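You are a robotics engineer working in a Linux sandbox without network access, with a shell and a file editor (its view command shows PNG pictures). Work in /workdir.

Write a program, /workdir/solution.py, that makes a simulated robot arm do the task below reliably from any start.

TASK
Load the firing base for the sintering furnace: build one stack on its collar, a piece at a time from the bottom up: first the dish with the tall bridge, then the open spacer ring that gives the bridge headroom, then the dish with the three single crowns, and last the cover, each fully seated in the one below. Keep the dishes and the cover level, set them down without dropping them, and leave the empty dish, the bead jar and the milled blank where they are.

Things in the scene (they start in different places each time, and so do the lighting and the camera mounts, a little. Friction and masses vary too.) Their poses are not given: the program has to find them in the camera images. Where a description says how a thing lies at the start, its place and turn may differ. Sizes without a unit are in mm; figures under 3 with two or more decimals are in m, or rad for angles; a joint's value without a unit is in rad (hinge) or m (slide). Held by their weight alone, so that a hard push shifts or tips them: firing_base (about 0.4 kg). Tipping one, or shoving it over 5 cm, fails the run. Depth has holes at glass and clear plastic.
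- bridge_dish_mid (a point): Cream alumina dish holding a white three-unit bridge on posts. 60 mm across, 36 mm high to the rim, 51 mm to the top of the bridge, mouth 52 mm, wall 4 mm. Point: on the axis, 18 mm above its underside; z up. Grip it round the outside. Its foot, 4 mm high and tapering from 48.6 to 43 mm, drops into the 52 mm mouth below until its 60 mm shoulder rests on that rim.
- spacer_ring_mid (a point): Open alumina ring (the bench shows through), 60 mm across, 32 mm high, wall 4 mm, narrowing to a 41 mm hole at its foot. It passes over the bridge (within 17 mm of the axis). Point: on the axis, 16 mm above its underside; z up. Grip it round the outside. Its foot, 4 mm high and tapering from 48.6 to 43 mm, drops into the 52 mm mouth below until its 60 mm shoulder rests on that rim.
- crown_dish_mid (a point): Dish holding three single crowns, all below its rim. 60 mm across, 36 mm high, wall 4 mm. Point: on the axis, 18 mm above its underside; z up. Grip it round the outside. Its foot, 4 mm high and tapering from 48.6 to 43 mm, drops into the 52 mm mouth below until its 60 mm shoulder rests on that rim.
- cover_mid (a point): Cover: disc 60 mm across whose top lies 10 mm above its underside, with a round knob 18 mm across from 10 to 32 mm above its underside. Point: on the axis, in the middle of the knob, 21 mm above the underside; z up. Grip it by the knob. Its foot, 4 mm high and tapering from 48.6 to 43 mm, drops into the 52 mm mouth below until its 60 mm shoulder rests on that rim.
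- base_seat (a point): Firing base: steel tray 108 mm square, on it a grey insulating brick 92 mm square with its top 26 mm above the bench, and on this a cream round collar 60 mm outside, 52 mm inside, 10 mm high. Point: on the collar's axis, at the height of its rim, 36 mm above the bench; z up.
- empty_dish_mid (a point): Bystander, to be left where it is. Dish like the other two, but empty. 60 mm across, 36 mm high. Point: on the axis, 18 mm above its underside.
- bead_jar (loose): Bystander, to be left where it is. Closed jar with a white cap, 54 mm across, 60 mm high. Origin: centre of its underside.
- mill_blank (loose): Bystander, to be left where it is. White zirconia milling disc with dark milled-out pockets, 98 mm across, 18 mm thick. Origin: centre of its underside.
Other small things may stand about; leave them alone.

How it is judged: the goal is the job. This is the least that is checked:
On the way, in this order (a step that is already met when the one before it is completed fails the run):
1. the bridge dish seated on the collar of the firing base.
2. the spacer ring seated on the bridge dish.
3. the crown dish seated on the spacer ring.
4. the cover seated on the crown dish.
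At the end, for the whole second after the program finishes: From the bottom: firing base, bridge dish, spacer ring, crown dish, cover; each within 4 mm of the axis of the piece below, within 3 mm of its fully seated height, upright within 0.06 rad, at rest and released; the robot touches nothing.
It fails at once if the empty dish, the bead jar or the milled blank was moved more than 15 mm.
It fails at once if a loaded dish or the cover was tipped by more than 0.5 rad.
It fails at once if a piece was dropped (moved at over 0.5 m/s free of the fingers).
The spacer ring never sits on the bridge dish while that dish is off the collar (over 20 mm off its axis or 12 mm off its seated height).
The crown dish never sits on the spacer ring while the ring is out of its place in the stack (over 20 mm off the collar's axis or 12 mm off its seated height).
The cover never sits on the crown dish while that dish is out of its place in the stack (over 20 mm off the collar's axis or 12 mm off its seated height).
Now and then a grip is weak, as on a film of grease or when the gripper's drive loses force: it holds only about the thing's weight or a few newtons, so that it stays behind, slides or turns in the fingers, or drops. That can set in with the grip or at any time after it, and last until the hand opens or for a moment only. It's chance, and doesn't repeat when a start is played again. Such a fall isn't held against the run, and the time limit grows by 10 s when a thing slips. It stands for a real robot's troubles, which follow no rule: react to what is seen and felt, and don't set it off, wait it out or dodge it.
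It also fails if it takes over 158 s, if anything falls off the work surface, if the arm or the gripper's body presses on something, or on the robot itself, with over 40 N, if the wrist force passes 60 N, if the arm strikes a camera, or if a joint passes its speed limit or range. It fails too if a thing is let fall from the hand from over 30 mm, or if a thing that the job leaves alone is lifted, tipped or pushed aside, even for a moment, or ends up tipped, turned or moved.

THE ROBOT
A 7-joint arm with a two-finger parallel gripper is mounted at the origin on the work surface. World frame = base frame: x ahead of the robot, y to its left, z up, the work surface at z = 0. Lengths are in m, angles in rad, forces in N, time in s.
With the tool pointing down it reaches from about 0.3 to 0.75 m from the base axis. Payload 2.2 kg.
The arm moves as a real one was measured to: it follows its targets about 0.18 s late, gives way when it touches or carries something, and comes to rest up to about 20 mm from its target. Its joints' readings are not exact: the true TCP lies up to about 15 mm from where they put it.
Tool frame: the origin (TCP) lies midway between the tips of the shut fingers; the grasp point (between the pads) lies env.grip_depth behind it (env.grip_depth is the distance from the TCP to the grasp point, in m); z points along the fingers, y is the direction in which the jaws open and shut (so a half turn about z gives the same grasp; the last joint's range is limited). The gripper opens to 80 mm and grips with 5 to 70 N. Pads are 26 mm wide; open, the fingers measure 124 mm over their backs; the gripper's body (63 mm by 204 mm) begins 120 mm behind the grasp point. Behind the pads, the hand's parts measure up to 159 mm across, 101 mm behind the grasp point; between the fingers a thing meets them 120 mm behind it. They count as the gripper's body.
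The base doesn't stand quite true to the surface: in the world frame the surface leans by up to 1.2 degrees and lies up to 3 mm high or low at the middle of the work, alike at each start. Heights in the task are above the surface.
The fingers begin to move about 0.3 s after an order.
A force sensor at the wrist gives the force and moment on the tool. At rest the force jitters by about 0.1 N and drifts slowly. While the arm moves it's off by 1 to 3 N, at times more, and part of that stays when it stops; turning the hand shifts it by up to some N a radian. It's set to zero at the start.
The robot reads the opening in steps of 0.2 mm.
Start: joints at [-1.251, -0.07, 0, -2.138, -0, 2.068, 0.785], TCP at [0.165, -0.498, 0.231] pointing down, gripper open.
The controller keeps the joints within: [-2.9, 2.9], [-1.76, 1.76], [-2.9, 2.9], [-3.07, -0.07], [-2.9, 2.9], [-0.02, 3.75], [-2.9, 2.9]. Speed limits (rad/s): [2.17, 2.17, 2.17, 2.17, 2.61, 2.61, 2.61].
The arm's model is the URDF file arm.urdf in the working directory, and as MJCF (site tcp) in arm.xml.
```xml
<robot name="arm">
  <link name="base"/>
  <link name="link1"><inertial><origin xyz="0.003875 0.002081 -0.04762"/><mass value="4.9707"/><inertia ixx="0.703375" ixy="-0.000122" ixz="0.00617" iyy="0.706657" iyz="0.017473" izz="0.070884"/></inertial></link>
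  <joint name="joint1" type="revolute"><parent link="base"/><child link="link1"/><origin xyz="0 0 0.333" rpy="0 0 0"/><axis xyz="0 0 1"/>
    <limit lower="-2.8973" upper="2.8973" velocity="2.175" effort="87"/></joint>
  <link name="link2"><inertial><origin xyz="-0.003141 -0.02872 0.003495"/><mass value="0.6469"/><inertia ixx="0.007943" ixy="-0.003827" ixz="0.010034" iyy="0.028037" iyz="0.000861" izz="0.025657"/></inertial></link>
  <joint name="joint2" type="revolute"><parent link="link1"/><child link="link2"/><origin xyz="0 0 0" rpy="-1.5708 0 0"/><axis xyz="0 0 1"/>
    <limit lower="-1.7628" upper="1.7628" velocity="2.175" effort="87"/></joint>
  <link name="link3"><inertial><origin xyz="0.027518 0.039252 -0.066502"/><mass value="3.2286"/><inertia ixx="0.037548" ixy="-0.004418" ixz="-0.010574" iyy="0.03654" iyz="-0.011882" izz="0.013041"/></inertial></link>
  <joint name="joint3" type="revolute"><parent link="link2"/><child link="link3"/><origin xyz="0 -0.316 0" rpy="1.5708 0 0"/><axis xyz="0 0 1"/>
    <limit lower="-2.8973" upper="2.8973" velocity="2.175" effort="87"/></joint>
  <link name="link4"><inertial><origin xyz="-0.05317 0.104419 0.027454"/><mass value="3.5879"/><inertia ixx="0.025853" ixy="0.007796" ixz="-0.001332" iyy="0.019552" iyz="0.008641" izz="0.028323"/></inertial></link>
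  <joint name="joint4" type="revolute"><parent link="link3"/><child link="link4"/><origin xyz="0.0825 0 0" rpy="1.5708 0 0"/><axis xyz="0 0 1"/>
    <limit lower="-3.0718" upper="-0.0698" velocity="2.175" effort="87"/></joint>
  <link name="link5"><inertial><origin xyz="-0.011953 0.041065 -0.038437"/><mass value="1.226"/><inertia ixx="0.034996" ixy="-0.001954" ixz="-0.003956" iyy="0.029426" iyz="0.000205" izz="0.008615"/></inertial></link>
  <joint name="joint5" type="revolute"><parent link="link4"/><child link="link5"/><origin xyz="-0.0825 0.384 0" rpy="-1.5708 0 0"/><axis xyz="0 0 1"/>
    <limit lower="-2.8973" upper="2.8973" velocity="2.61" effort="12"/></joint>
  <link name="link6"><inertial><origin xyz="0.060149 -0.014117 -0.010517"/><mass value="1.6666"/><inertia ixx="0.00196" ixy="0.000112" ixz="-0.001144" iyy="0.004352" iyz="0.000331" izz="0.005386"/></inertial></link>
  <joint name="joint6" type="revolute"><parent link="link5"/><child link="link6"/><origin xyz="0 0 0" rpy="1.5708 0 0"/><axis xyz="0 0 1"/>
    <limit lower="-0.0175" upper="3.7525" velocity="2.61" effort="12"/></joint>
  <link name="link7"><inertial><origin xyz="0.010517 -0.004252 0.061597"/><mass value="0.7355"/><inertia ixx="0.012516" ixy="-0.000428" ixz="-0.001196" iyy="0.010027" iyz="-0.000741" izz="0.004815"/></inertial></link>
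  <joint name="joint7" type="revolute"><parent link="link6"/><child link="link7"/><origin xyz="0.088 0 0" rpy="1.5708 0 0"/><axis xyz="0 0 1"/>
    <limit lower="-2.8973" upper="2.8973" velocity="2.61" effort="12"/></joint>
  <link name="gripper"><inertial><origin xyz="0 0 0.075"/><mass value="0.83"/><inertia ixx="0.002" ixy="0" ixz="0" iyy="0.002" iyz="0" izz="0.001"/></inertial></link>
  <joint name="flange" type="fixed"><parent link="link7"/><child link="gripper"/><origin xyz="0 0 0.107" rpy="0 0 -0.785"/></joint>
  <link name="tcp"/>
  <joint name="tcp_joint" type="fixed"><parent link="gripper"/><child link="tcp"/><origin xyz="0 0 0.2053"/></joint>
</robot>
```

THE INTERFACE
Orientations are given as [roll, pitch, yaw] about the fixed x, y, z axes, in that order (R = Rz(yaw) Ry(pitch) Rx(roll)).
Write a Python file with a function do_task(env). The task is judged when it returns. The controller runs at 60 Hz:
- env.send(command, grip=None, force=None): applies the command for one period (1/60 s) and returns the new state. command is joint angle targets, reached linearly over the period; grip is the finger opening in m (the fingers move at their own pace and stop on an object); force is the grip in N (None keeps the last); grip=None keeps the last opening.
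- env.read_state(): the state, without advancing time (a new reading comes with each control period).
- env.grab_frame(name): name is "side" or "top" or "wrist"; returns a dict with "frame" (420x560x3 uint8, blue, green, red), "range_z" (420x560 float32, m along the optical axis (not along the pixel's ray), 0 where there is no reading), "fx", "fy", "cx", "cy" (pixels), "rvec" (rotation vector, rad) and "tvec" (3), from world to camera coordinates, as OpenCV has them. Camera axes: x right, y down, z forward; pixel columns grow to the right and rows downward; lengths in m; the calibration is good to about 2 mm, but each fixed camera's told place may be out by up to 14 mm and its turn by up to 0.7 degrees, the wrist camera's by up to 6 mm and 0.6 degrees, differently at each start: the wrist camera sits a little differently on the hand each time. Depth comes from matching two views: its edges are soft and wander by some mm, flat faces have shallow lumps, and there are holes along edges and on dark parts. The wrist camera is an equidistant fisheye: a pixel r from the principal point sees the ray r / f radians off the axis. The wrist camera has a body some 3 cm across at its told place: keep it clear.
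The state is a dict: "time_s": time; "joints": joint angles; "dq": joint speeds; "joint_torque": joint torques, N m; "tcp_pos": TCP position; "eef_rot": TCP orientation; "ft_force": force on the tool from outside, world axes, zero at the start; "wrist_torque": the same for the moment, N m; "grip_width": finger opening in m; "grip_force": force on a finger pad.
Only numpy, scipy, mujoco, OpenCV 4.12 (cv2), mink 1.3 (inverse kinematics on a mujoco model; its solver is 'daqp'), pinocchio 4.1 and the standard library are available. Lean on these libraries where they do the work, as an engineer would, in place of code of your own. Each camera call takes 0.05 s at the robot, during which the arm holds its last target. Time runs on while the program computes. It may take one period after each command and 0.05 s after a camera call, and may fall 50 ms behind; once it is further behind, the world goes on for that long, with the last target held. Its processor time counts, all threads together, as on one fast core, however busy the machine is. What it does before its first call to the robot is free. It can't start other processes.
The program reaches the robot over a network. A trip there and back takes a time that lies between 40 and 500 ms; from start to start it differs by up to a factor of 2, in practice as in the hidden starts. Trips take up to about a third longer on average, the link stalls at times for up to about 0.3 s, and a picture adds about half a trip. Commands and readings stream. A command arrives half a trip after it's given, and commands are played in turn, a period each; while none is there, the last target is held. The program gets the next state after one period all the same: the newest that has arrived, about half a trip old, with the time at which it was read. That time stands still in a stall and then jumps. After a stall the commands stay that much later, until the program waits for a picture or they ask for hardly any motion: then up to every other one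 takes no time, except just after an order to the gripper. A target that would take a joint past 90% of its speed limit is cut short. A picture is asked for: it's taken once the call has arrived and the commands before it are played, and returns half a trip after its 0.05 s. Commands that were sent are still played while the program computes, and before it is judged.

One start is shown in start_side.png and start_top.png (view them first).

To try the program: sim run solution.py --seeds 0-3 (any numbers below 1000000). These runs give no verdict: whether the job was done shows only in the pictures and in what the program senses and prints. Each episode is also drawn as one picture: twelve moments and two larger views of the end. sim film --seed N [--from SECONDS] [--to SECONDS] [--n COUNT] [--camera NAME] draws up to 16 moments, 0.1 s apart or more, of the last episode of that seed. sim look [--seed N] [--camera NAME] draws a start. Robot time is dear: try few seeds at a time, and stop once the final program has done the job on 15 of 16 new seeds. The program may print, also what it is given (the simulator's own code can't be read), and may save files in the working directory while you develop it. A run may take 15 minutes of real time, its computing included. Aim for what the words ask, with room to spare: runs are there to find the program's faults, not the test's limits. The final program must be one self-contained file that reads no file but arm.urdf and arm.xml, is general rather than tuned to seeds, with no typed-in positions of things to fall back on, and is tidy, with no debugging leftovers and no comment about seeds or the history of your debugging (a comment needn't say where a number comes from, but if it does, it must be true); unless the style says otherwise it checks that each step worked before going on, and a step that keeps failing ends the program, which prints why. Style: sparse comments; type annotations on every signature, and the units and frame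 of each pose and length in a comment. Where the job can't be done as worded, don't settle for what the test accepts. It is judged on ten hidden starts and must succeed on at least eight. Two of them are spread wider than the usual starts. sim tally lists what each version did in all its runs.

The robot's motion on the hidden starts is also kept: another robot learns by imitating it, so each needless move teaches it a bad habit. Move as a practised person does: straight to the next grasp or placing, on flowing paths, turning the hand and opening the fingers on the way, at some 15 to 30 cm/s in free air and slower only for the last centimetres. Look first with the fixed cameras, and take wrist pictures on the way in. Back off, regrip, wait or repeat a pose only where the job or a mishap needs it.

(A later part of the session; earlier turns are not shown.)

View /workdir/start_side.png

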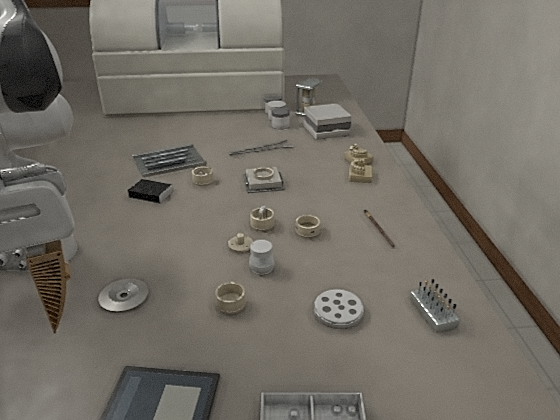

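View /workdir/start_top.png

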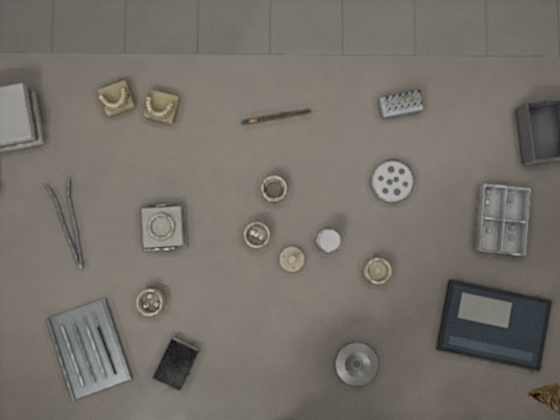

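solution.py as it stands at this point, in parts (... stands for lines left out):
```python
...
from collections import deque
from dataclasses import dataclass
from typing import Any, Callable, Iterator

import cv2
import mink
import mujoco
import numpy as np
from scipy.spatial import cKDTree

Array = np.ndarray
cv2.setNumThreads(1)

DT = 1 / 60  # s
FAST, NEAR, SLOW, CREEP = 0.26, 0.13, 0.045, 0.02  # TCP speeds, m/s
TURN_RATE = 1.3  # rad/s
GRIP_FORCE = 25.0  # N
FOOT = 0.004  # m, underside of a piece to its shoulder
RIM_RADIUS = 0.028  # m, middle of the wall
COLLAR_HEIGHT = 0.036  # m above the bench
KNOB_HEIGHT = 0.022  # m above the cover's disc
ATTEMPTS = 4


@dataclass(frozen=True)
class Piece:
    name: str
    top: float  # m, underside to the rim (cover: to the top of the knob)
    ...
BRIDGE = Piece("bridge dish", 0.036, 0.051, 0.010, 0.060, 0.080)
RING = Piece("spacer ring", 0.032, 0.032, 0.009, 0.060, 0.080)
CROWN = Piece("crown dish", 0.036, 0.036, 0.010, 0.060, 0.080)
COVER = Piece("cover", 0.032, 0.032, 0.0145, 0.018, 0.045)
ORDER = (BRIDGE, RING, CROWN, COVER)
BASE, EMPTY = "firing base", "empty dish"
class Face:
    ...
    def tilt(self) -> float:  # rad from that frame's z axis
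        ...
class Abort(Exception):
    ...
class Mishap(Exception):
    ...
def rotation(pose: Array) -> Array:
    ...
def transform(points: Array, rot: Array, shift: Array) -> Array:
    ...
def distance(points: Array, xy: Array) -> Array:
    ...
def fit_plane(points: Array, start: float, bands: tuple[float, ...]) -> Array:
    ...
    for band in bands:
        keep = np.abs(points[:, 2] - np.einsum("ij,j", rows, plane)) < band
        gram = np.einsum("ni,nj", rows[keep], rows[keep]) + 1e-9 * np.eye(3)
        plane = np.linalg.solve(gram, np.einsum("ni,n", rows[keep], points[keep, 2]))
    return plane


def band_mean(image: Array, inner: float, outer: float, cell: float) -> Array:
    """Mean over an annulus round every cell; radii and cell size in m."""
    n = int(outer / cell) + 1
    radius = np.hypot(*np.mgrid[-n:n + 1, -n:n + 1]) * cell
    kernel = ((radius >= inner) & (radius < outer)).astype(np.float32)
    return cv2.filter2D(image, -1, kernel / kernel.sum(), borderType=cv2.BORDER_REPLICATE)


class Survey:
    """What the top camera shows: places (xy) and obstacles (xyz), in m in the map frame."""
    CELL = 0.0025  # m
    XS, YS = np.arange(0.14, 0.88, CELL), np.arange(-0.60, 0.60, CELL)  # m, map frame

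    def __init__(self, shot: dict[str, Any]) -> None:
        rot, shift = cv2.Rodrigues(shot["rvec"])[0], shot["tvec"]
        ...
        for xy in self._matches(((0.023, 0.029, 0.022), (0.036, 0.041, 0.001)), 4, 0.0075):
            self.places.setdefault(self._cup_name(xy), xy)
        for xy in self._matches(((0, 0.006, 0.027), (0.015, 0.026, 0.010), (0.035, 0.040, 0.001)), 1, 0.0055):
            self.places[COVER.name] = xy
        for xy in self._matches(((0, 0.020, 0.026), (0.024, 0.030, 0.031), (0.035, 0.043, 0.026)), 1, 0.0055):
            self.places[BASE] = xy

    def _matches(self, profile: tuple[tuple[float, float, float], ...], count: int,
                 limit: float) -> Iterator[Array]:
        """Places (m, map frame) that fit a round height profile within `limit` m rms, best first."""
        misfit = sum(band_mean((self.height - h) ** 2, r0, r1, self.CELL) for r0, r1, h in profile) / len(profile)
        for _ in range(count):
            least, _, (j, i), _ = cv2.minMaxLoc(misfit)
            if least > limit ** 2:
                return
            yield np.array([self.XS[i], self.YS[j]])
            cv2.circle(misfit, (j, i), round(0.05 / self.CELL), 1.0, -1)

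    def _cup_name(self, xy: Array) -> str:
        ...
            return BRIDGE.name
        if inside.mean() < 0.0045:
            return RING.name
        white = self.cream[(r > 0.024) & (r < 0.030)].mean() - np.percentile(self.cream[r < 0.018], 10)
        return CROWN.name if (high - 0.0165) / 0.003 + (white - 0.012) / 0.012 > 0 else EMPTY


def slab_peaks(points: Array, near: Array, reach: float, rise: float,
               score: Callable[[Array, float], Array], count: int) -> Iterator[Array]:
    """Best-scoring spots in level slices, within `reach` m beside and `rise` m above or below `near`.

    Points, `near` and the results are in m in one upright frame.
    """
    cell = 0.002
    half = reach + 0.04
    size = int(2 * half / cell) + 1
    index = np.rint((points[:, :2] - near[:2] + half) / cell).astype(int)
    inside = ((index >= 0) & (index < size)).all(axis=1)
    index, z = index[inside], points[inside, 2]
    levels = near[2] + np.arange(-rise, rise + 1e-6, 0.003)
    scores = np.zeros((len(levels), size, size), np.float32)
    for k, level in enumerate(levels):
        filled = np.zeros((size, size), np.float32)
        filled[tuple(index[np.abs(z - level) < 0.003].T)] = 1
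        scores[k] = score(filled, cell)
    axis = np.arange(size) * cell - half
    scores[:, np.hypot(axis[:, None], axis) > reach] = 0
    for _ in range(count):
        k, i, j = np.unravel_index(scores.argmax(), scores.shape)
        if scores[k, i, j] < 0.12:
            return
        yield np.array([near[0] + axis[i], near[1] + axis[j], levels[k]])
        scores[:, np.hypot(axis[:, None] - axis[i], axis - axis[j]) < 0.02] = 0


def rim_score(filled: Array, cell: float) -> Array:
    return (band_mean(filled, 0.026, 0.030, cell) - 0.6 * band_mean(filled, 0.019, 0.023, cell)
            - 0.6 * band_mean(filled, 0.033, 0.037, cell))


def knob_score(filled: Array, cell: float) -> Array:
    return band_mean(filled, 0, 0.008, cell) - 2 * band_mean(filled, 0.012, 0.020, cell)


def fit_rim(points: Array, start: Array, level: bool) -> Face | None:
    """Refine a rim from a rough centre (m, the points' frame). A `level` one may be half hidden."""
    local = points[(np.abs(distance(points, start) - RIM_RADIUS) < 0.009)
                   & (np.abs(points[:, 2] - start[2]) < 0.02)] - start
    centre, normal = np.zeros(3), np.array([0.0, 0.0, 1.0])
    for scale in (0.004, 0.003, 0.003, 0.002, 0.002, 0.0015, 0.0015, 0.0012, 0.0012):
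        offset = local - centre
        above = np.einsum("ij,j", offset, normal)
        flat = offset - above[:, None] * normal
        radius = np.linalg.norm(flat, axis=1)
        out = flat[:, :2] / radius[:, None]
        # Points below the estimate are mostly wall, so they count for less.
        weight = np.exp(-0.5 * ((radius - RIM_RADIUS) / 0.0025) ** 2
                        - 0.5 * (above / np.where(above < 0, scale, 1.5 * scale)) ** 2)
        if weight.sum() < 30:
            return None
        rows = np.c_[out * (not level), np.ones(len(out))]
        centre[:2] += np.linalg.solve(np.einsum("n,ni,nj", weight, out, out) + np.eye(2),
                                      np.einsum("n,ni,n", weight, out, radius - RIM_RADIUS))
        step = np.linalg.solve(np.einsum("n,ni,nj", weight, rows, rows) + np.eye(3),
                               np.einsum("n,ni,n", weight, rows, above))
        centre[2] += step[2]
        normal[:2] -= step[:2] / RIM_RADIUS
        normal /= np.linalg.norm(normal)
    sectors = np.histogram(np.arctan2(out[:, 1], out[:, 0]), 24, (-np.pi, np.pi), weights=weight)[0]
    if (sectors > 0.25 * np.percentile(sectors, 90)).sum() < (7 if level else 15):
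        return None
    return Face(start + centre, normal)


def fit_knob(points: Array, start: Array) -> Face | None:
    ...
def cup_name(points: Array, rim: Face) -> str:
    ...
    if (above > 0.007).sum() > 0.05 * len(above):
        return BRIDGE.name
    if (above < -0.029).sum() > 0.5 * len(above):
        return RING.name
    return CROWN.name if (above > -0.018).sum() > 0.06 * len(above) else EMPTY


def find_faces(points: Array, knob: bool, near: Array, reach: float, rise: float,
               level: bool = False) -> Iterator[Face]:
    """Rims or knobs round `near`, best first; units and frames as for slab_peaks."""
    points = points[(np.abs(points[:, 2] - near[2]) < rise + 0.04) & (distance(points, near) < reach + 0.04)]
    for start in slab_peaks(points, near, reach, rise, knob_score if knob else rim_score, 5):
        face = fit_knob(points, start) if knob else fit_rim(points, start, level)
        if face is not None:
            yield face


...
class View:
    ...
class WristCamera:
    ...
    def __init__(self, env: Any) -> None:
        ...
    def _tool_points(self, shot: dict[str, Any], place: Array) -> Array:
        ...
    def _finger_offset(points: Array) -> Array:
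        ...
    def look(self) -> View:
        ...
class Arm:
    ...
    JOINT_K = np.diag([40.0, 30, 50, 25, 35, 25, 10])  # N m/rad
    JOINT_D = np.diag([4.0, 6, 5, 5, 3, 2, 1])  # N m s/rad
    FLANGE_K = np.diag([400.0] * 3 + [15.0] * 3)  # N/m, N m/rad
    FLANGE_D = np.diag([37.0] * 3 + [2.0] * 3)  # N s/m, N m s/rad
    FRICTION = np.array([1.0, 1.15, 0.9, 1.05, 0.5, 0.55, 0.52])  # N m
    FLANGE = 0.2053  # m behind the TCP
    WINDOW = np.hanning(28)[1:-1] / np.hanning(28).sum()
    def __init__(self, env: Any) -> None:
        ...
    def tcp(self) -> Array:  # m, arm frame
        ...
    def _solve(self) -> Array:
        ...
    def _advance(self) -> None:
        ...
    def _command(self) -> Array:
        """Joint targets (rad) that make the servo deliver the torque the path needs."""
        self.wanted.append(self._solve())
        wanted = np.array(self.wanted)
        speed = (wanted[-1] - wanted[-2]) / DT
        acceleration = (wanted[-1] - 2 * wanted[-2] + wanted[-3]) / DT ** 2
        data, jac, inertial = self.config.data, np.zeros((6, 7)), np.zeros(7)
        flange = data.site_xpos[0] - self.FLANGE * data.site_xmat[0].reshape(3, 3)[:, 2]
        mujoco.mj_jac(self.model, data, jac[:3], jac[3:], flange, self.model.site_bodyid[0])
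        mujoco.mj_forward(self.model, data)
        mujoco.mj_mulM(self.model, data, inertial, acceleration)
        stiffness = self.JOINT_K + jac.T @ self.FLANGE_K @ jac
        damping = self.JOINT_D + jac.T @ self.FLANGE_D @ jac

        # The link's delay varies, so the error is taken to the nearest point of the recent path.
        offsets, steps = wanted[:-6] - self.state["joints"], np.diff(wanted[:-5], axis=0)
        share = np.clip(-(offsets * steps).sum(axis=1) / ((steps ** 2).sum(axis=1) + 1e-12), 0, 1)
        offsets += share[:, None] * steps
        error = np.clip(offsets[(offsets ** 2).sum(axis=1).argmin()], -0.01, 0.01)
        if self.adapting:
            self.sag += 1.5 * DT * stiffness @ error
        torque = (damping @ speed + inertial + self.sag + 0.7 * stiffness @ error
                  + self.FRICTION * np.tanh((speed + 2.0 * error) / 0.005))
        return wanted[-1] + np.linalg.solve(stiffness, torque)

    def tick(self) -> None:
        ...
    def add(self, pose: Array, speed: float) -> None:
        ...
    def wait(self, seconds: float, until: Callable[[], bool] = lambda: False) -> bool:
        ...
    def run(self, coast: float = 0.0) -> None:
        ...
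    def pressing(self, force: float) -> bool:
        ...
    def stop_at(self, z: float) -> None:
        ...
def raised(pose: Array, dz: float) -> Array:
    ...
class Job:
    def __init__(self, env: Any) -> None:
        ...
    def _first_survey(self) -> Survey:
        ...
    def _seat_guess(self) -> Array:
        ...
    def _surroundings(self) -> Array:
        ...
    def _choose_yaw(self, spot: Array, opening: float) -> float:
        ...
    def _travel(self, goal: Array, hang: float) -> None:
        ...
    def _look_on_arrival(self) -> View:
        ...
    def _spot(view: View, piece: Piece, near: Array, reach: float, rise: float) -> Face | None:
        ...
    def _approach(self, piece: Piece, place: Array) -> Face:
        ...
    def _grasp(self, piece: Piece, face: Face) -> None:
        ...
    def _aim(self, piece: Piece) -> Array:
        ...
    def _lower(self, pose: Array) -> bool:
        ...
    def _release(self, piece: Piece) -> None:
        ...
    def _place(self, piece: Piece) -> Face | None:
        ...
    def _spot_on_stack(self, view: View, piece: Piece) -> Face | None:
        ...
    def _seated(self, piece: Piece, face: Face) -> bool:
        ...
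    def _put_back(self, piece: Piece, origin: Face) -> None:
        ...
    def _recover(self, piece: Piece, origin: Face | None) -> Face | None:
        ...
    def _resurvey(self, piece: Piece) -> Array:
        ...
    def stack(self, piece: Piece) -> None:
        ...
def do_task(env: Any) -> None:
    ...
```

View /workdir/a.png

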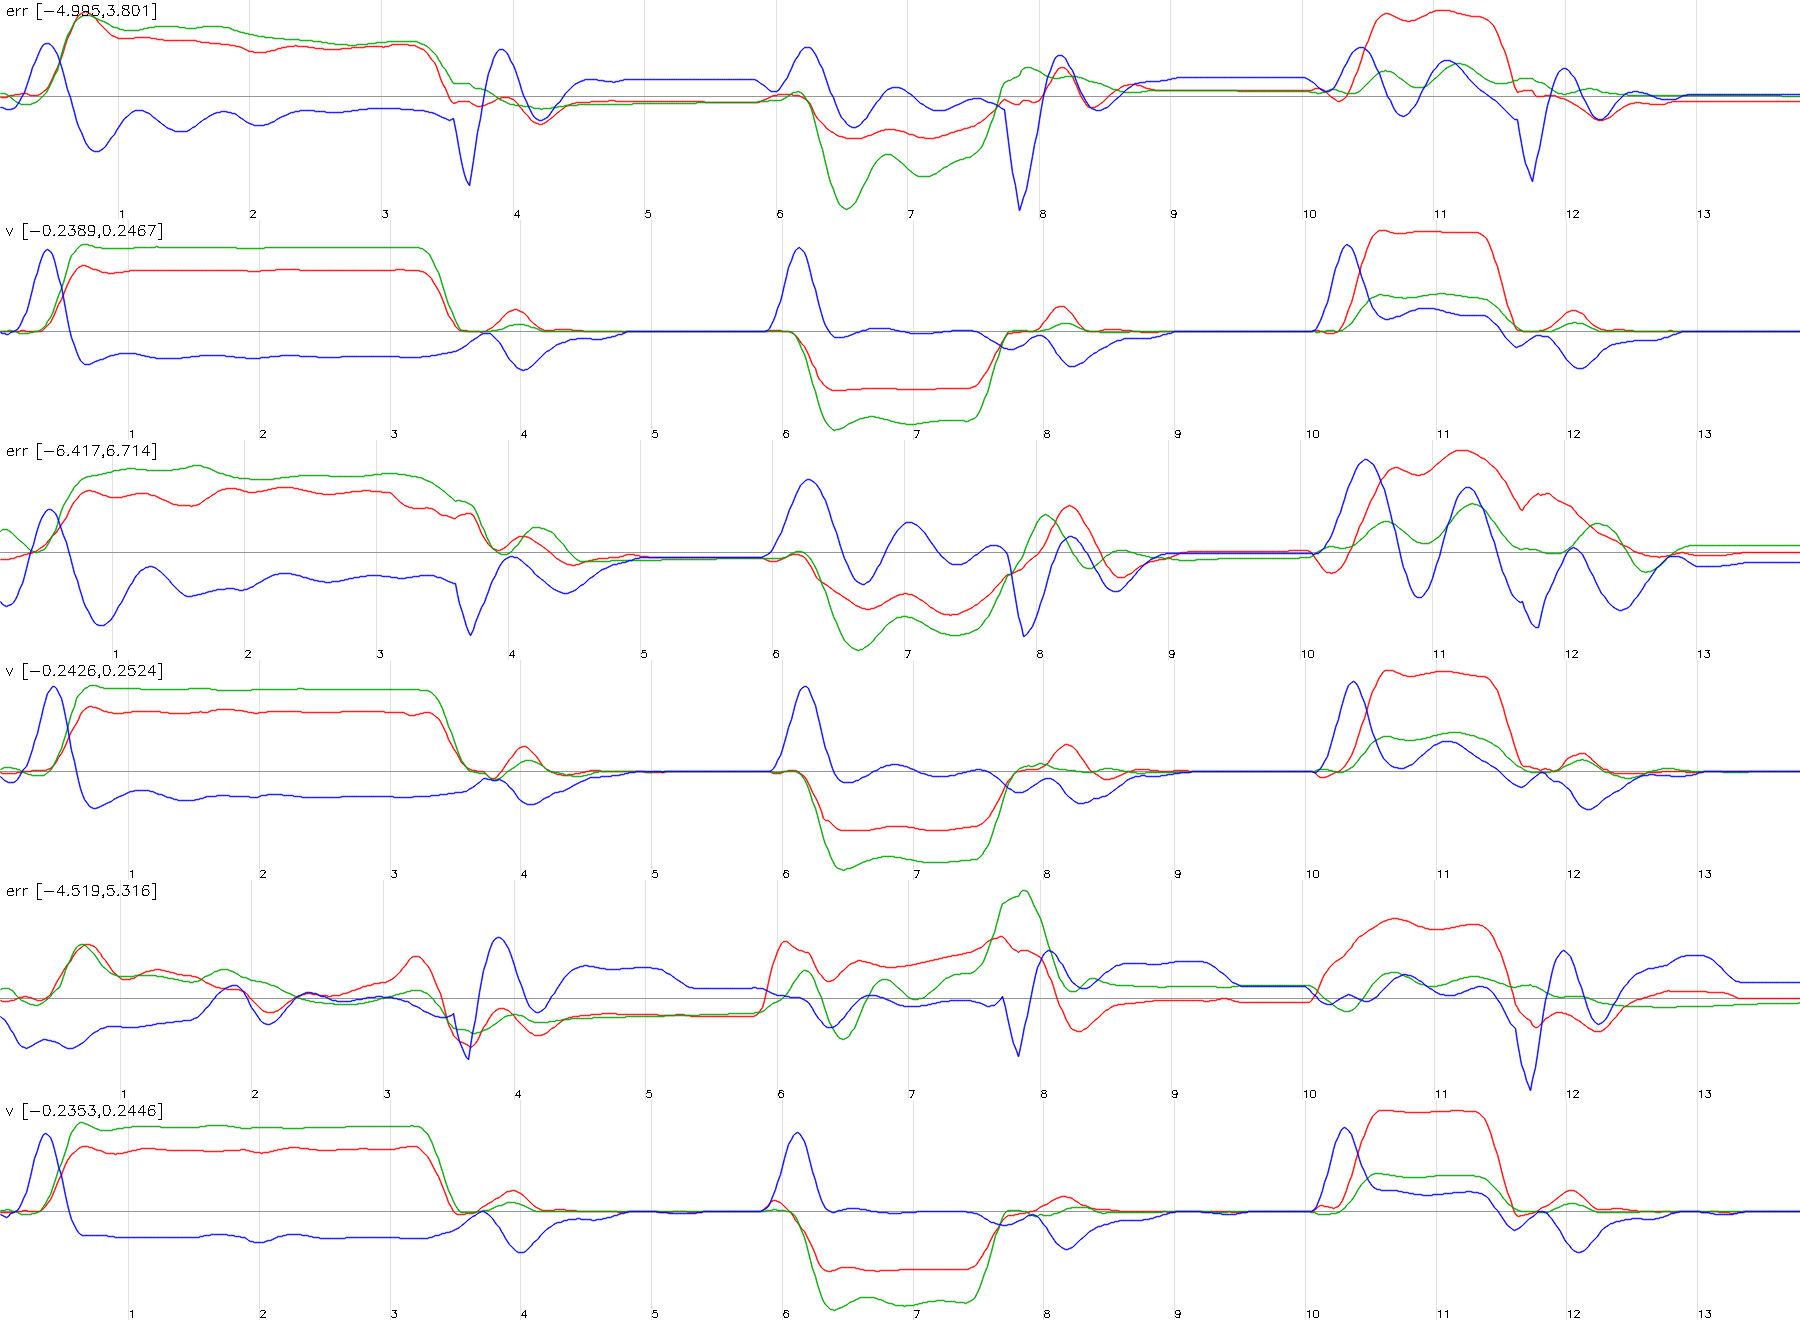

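```bash
cd /workdir; sed -i 's/self.sag += 1.5 \* DT/self.sag += 1.1 * DT/; s/0.7 \* stiffness @ error/0.25 * stiffness @ error/' solution.py; python plant.py
cat > off.py <<'E'
import pickle,time,numpy as np,solution as S
np.set_printoptions(precision=4,suppress=True,linewidth=170)
for fn in 'p0 p1 p2 p3 h0 h1'.split():
    d=pickle.load(open(f'data/{fn}.pkl','rb'));t=time.process_time();s=S.Survey(d['top']);print(round(time.process_time()-t,3),s.places,len(s.obstacles))
class E:
    def grab_frame(s,n):return s.f
    def read_state(s):return s.s
for fn in 'h0 h1'.split():
    d=pickle.load(open(f'data/{fn}.pkl','rb'));e=E();e.f=d['w0'];e.s=d['s0'];t=time.process_time();c=S.WristCamera(e);print(c.place-c.told,time.process_time()-t);k=-1
    for nm,f,s,i in d['pics']:
        k+=nm=='move'
        if nm not in('move','lo'):continue
        e.f,e.s=f,s;t=time.process_time();v=c.look();t1=time.process_time()
        fa=next(S.find_faces(v.points,k==4,np.r_[v.tcp[:2],.035],.045,.018));n=S.cup_name(v.points,fa)
        print(k,nm,fa,n,round(t1-t,3),round(time.process_time()-t1,3))
E
python off.py
cat > mk.sh <<'E'
cat solution.py - > dev.py <<'X'

import pickle,time,os
_do=do_task
class Rec:
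    def __init__(s,e): s.e=e;s.log=[];s.pics=[];s.grip_depth=e.grip_depth;s.job=None
    def read_state(s): return s.e.read_state()
    def send(s,c,**k):
        r=s.e.send(c,**k);a=Rec.arm;s.log.append((a.pose,c,r,a.opening,a.sag.copy()));return r
    def grab_frame(s,n):
        f=s.e.grab_frame(n);s.pics.append((n,f,s.e.read_state(),len(s.log)));return f
def wrap(cls,name,fmt):
    f=getattr(cls,name)
    def g(self,*a):
        r=f(self,*a);print('  %.1f'%self.env.read_state()['time_s'],name,fmt(self,a,r));return r
    setattr(cls,name,g)
mm=lambda x:np.round(np.asarray(x)*1e3,1)
_i=Arm.__init__
def _j(s,e): Rec.arm=s;_i(s,e)
Arm.__init__=_j
wrap(Job,'_grasp',lambda s,a,r:(mm(s.shift),'err',mm(s.arm.tcp-s.arm.lead[:3]),mm(s.arm.held),round(s.arm.lead[3],2)))
wrap(Job,'_lower',lambda s,a,r:(r,mm(s.arm.tcp-a[0][:3]),'seat',mm(s.seat),'held',mm(rotation(a[0]).T@(s.seat-a[0][:3])),a[0][3:].round(3),'dF',round(s.arm.forces[-1]-s.arm.forces[0],1)))
wrap(Job,'_seated',lambda s,a,r:(r,s.seat is not None and mm(a[1].centre-(a[0].top-FOOT)*a[1].normal-s.seat),mm(a[1].normal[:2])))
def do_task(env):
    r=Rec(env)
    try: _do(r)
    finally:
        key='%d'%abs(r.pics[1][1]['tvec'][1]*1e6);print('key',key)
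        r.pics.append(('side',env.grab_frame('side'),None,len(r.log)))
        pickle.dump((r.log,r.pics),open(f'data/r{key}.pkl','wb'))
X
E
sh mk.sh
```

```text
[3.2 0.8 0.2 0.8 2.  0.8 0.8 1.1 3.4 1.  0.4 0.4]
[4.  1.4 0.7 1.3 3.1 0.8 0.4 0.4 2.5 2.  0.3 0.8]
[3.9 2.  1.4 1.6 2.9 1.8 1.3 1.7 3.3 0.8 0.6 1. ]
0.484 {'bridge dish': array([ 0.6925, -0.1725]), 'spacer ring': array([0.6925, 0.1375]), 'crown dish': array([ 0.585 , -0.2625]), 'empty dish': array([0.4875, 0.225 ]), 'cover': array([ 0.4675, -0.17  ]), 'firing base': array([ 0.3875, -0.26  ])} 6356
0.362 {'bridge dish': array([0.4275, 0.2675]), 'empty dish': array([ 0.4725, -0.255 ]), 'crown dish': array([0.5225, 0.07  ]), 'spacer ring': array([0.655 , 0.1025]), 'cover': array([0.62  , 0.3575]), 'firing base': array([ 0.53  , -0.0575])} 5986
0.332 {'crown dish': array([ 0.6625, -0.02  ]), 'empty dish': array([ 0.6525, -0.275 ]), 'bridge dish': array([0.61  , 0.3525]), 'spacer ring': array([ 0.5325, -0.32  ]), 'cover': array([0.46  , 0.0025]), 'firing base': array([ 0.5025, -0.1175])} 6180
0.344 {'crown dish': array([ 0.6425, -0.1875]), 'bridge dish': array([ 0.5075, -0.305 ]), 'empty dish': array([0.63 , 0.315]), 'spacer ring': array([0.6175, 0.0575]), 'cover': array([0.495 , 0.1525]), 'firing base': array([ 0.51 , -0.145])} 5945
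0.457 {'bridge dish': array([0.57, 0.18]), 'crown dish': array([ 0.4175, -0.1225]), 'spacer ring': array([0.705 , 0.0325]), 'empty dish': array([ 0.4275, -0.2275]), 'cover': array([ 0.635, -0.16 ]), 'firing base': array([0.4325, 0.2675])} 6032
0.343 {'empty dish': array([0.6025, 0.09  ]), 'bridge dish': array([ 0.465, -0.24 ]), 'crown dish': array([0.4825, 0.0925]), 'spacer ring': array([ 0.4675, -0.1175]), 'cover': array([0.5175, 0.3375]), 'firing base': array([ 0.59, -0.15])} 6016
[-0.0007 -0.0018 -0.0042] 0.027356994999999884
0 move Face(centre=array([ 0.4337, -0.1324,  0.0397]), normal=array([0.0038, 0.0004, 1.    ])) crown dish 0.007 0.228
0 lo Face(centre=array([ 0.4336, -0.1322,  0.0401]), normal=array([ 0.0016, -0.0013,  1.    ])) crown dish 0.009 0.221
1 move Face(centre=array([0.588 , 0.1724, 0.0398]), normal=array([0.0001, 0.0013, 1.    ])) bridge dish 0.01 0.212
1 lo Face(centre=array([0.5878, 0.1728, 0.0402]), normal=array([-0.0032, -0.0049,  1.    ])) bridge dish 0.008 0.206
2 move Face(centre=array([ 0.4403, -0.2405,  0.039 ]), normal=array([0.0069, 0.0007, 1.    ])) empty dish 0.008 0.204
2 lo Face(centre=array([ 0.4403, -0.2398,  0.0397]), normal=array([0.0029, 0.0027, 1.    ])) empty dish 0.008 0.227
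3 move Face(centre=array([0.7247, 0.0215, 0.034 ]), normal=array([-0.0005,  0.0054,  1.    ])) spacer ring 0.007 0.206
3 lo Face(centre=array([0.7244, 0.022 , 0.0346]), normal=array([0.001 , 0.0027, 1.    ])) spacer ring 0.009 0.227
4 move Face(centre=array([ 0.6495, -0.1732,  0.0347]), normal=array([0.0065, 0.0116, 0.9999])) crown dish 0.009 0.083
4 lo Face(centre=array([ 0.6493, -0.1727,  0.035 ]), normal=array([0.0091, 0.0139, 0.9999])) crown dish 0.01 0.072
5 move Face(centre=array([0.445 , 0.2625, 0.0414]), normal=array([ 0.0004, -0.0141,  0.9999])) crown dish 0.007 0.2
5 lo Face(centre=array([0.4447, 0.2626, 0.0419]), normal=array([-0.0026, -0.0069,  1.    ])) crown dish 0.008 0.204
[-0.004  -0.0031 -0.0004] 0.0248784199999994
0 move Face(centre=array([0.6102, 0.0812, 0.0397]), normal=array([ 0.0022, -0.0013,  1.    ])) empty dish 0.01 0.227
0 lo Face(centre=array([0.6099, 0.0819, 0.0398]), normal=array([-0.0103,  0.0028,  0.9999])) empty dish 0.008 0.214
1 move Face(centre=array([ 0.4704, -0.2516,  0.0399]), normal=array([0.0025, 0.0069, 1.    ])) bridge dish 0.007 0.219
1 lo Face(centre=array([ 0.4703, -0.2508,  0.04  ]), normal=array([0.0027, 0.0062, 1.    ])) bridge dish 0.01 0.202
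2 move Face(centre=array([0.4911, 0.0878, 0.0409]), normal=array([0.0025, 0.0055, 1.    ])) crown dish 0.009 0.224
2 lo Face(centre=array([0.4907, 0.0881, 0.0409]), normal=array([-0.0014,  0.0064,  1.    ])) crown dish 0.011 0.221
3 move Face(centre=array([ 0.4763, -0.127 ,  0.0362]), normal=array([-0.0003,  0.0053,  1.    ])) spacer ring 0.009 0.216
3 lo Face(centre=array([ 0.4765, -0.1265,  0.0362]), normal=array([-0.0056,  0.0042,  1.    ])) spacer ring 0.009 0.209
4 move Face(centre=array([0.5275, 0.3371, 0.0391]), normal=array([-0.005 , -0.0034,  1.    ])) crown dish 0.008 0.076
4 lo Face(centre=array([0.5272, 0.338 , 0.0387]), normal=array([-0.0034,  0.0028,  1.    ])) crown dish 0.008 0.087
5 move Face(centre=array([ 0.5962, -0.1611,  0.0393]), normal=array([0.0038, 0.007 , 1.    ])) crown dish 0.008 0.226
5 lo Face(centre=array([ 0.5962, -0.1605,  0.0393]), normal=array([-0.003 ,  0.0112,  0.9999])) crown dish 0.009 0.229
```

```bash
cd /workdir; python - <<'E'
s=open('solution.py').read()
a=s.index('def band_mean');b=s.index('class Survey')
s=s[:a]+'''def band_means(images: Array, bands: Bands, cell: float) -> Array:
    """Weighted sum of the means over annuli round every cell of `cell` m, on the last two axes."""
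    n = int(max(outer for _, outer, _ in bands) / cell) + 1
    radius = np.hypot(*np.mgrid[-n:n + 1, -n:n + 1]) * cell
    kernel = np.zeros(radius.shape, np.float32)
    for inner, outer, weight in bands:
        band = (radius >= inner) & (radius < outer)
        kernel[band] += weight / band.sum()
    return fftconvolve(images, kernel[(None,) * (images.ndim - 2)], "same", axes=(-2, -1))


'''+s[b:]
s=s.replace("from scipy.spatial","from scipy.signal import fftconvolve\nfrom scipy.spatial")
s=s.replace("Array = np.ndarray\n","Array = np.ndarray\nBands = tuple[tuple[float, float, float], ...]  # annuli: inner radius (m), outer radius (m), value\n")
s=s.replace('''profile: tuple[tuple[float, float, float], ...], count: int,
                 limit''','''profile: Bands, count: int, limit''')
s=s.replace('''        misfit = sum(band_mean((self.height - h) ** 2, r0, r1, self.CELL) for r0, r1, h in profile) / len(profile)
''','''        misfit = (band_means(self.height ** 2, tuple((r0, r1, 1) for r0, r1, _ in profile), self.CELL)
                  - 2 * band_means(self.height, profile, self.CELL) + sum(h * h for _, _, h in profile)) / len(profile)
''')
s=s.replace('''rise: float,
               score: Callable[[Array, float], Array], count: int)''','''rise: float, shape: Bands)''')
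a=s.index("    scores = np.zeros((len(levels)");b=s.index("    axis = np.arange(size)")
s=s[:a]+'''    filled = np.zeros((len(levels), size, size), np.float32)
    for k, level in enumerate(levels):
        filled[k][tuple(index[np.abs(z - level) < 0.003].T)] = 1
    scores = band_means(filled, shape, cell)
'''+s[b:]
s=s.replace("    for _ in range(count):\n        k, i, j","    for _ in range(5):\n        k, i, j")
a=s.index("def rim_score");b=s.index("def fit_rim");s=s[:a]+s[b:]
s=s.replace("knob_score if knob else rim_score, 5","KNOB_SHAPE if knob else RIM_SHAPE")
s=s.replace("ATTEMPTS = 4","RIM_SHAPE: Bands = ((0.019, 0.023, -0.6), (0.026, 0.030, 1.0), (0.033, 0.037, -0.6))\nKNOB_SHAPE: Bands = ((0.0, 0.008, 1.0), (0.012, 0.020, -2.0))\nATTEMPTS = 4")
open('solution.py','w').write(s)
E
python off.py | cut -c1-150 | sed -n '1,14p'; sh mk.sh; sim run dev.py --seeds 0-0
```

```text
0.274 {'bridge dish': array([ 0.6925, -0.1725]), 'spacer ring': array([0.6925, 0.1375]), 'crown dish': array([ 0.585 , -0.2625]), 'empty dish': array(
0.08 {'bridge dish': array([0.4275, 0.2675]), 'empty dish': array([ 0.4725, -0.255 ]), 'crown dish': array([0.5225, 0.07  ]), 'spacer ring': array([0.
0.083 {'crown dish': array([ 0.6625, -0.02  ]), 'empty dish': array([ 0.6525, -0.275 ]), 'bridge dish': array([0.61  , 0.3525]), 'spacer ring': array(
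0.099 {'crown dish': array([ 0.6425, -0.1875]), 'bridge dish': array([ 0.5075, -0.305 ]), 'empty dish': array([0.63 , 0.315]), 'spacer ring': array([0
0.203 {'bridge dish': array([0.57, 0.18]), 'crown dish': array([ 0.4175, -0.1225]), 'spacer ring': array([0.705 , 0.0325]), 'empty dish': array([ 0.42
0.086 {'empty dish': array([0.6025, 0.09  ]), 'bridge dish': array([ 0.465, -0.24 ]), 'crown dish': array([0.4825, 0.0925]), 'spacer ring': array([ 0.
[-0.0007 -0.0018 -0.0042] 0.03215330599999966
0 move Face(centre=array([ 0.4337, -0.1324,  0.0397]), normal=array([0.0038, 0.0004, 1.    ])) crown dish 0.009 0.024
0 lo Face(centre=array([ 0.4336, -0.1322,  0.0401]), normal=array([ 0.0016, -0.0013,  1.    ])) crown dish 0.008 0.035
1 move Face(centre=array([0.588 , 0.1724, 0.0398]), normal=array([0.0001, 0.0013, 1.    ])) bridge dish 0.011 0.034
1 lo Face(centre=array([0.5878, 0.1728, 0.0402]), normal=array([-0.0032, -0.0049,  1.    ])) bridge dish 0.01 0.033
2 move Face(centre=array([ 0.4403, -0.2405,  0.039 ]), normal=array([0.0069, 0.0007, 1.    ])) empty dish 0.01 0.032
2 lo Face(centre=array([ 0.4403, -0.2398,  0.0397]), normal=array([0.0029, 0.0027, 1.    ])) empty dish 0.01 0.031
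3 move Face(centre=array([0.7247, 0.0215, 0.034 ]), normal=array([-0.0005,  0.0054,  1.    ])) spacer ring 0.007 0.028
seed 0: ran (34.86 s, 0.21 s of it while the program computed)
  peaks (forces smoothed over 0.04 s; joint_speed as a share of its limit): {'wrist_N': 3.61, 'joint_speed': 0.46}
  printed:
      6.0 _grasp (array([-2.6, -5.9,  6.5]), 'err', array([ 0.6, -0.3, -0.4]), np.float64(57.1), np.float64(1.37))
      9.9 _lower (True, array([ 0.3, -0.1,  0.4]), 'seat', array([ 498.6, -129.8,   40.6]), 'held', array([ 0.9, -0.6,  5.3]), array([1.37, 0.  ]), 'dF', np.float64(5.5))
      11.2 _seated (True, array([-0.5, -0.9,  0.1]), array([14. ,  0.3]))
    bridge dish: seated
      13.9 _grasp (array([ -6.9, -13.4,   4.3]), 'err', array([0.3, 0.6, 0.7]), np.float64(57.3), np.float64(1.68))
      17.1 _lower (True, array([-0.1, -0.8,  0.4]), 'seat', array([ 498.5, -132. ,   72.6]), 'held', array([ 0.7, -1. ,  5.6]), array([1.683, 0.   ]), 'dF', np.float64(5.2))
      18.4 _seated (True, array([-0.5, -1.2,  0.2]), array([12.8,  2.9]))
    spacer ring: seated
      21.1 _grasp (array([-7. , -8.5,  3.9]), 'err', array([ 0.1, -0. ,  0.2]), np.float64(57.8), np.float64(1.68))
      23.8 _lower (True, array([-0.8,  0.1,  0.3]), 'seat', array([ 498.4, -134.2,  100.6]), 'held', array([ 1.6, -0.7,  5.9]), array([1.683, 0.   ]), 'dF', np.float64(5.2))
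      25.2 _seated (True, array([-1.3, -0.7,  0.1]), array([15.4,  0.1]))
    crown dish: seated
      28.1 _grasp (array([-3.6, -5. ,  6.2]), 'err', array([ 0.4,  0.3, -0.1]), np.float64(14.3), np.float64(1.68))
      31.6 _lower (True, array([ 1.2, -0.4,  0.9]), 'seat', array([ 497.8, -136.2,  132.6]), 'held', array([ 1.8,  0.7, 10.7]), array([1.683, 0.   ]), 'dF', np.float64(2.2))
      33.1 _seated (True, array([-0.9, -0.9,  0.7]), array([9.6, 9.5]))
    cover: seated
    The stack is complete.
    key 552364
seed 0 drawn, picture: /workdir/pics/film_7_0.png
1 run
```

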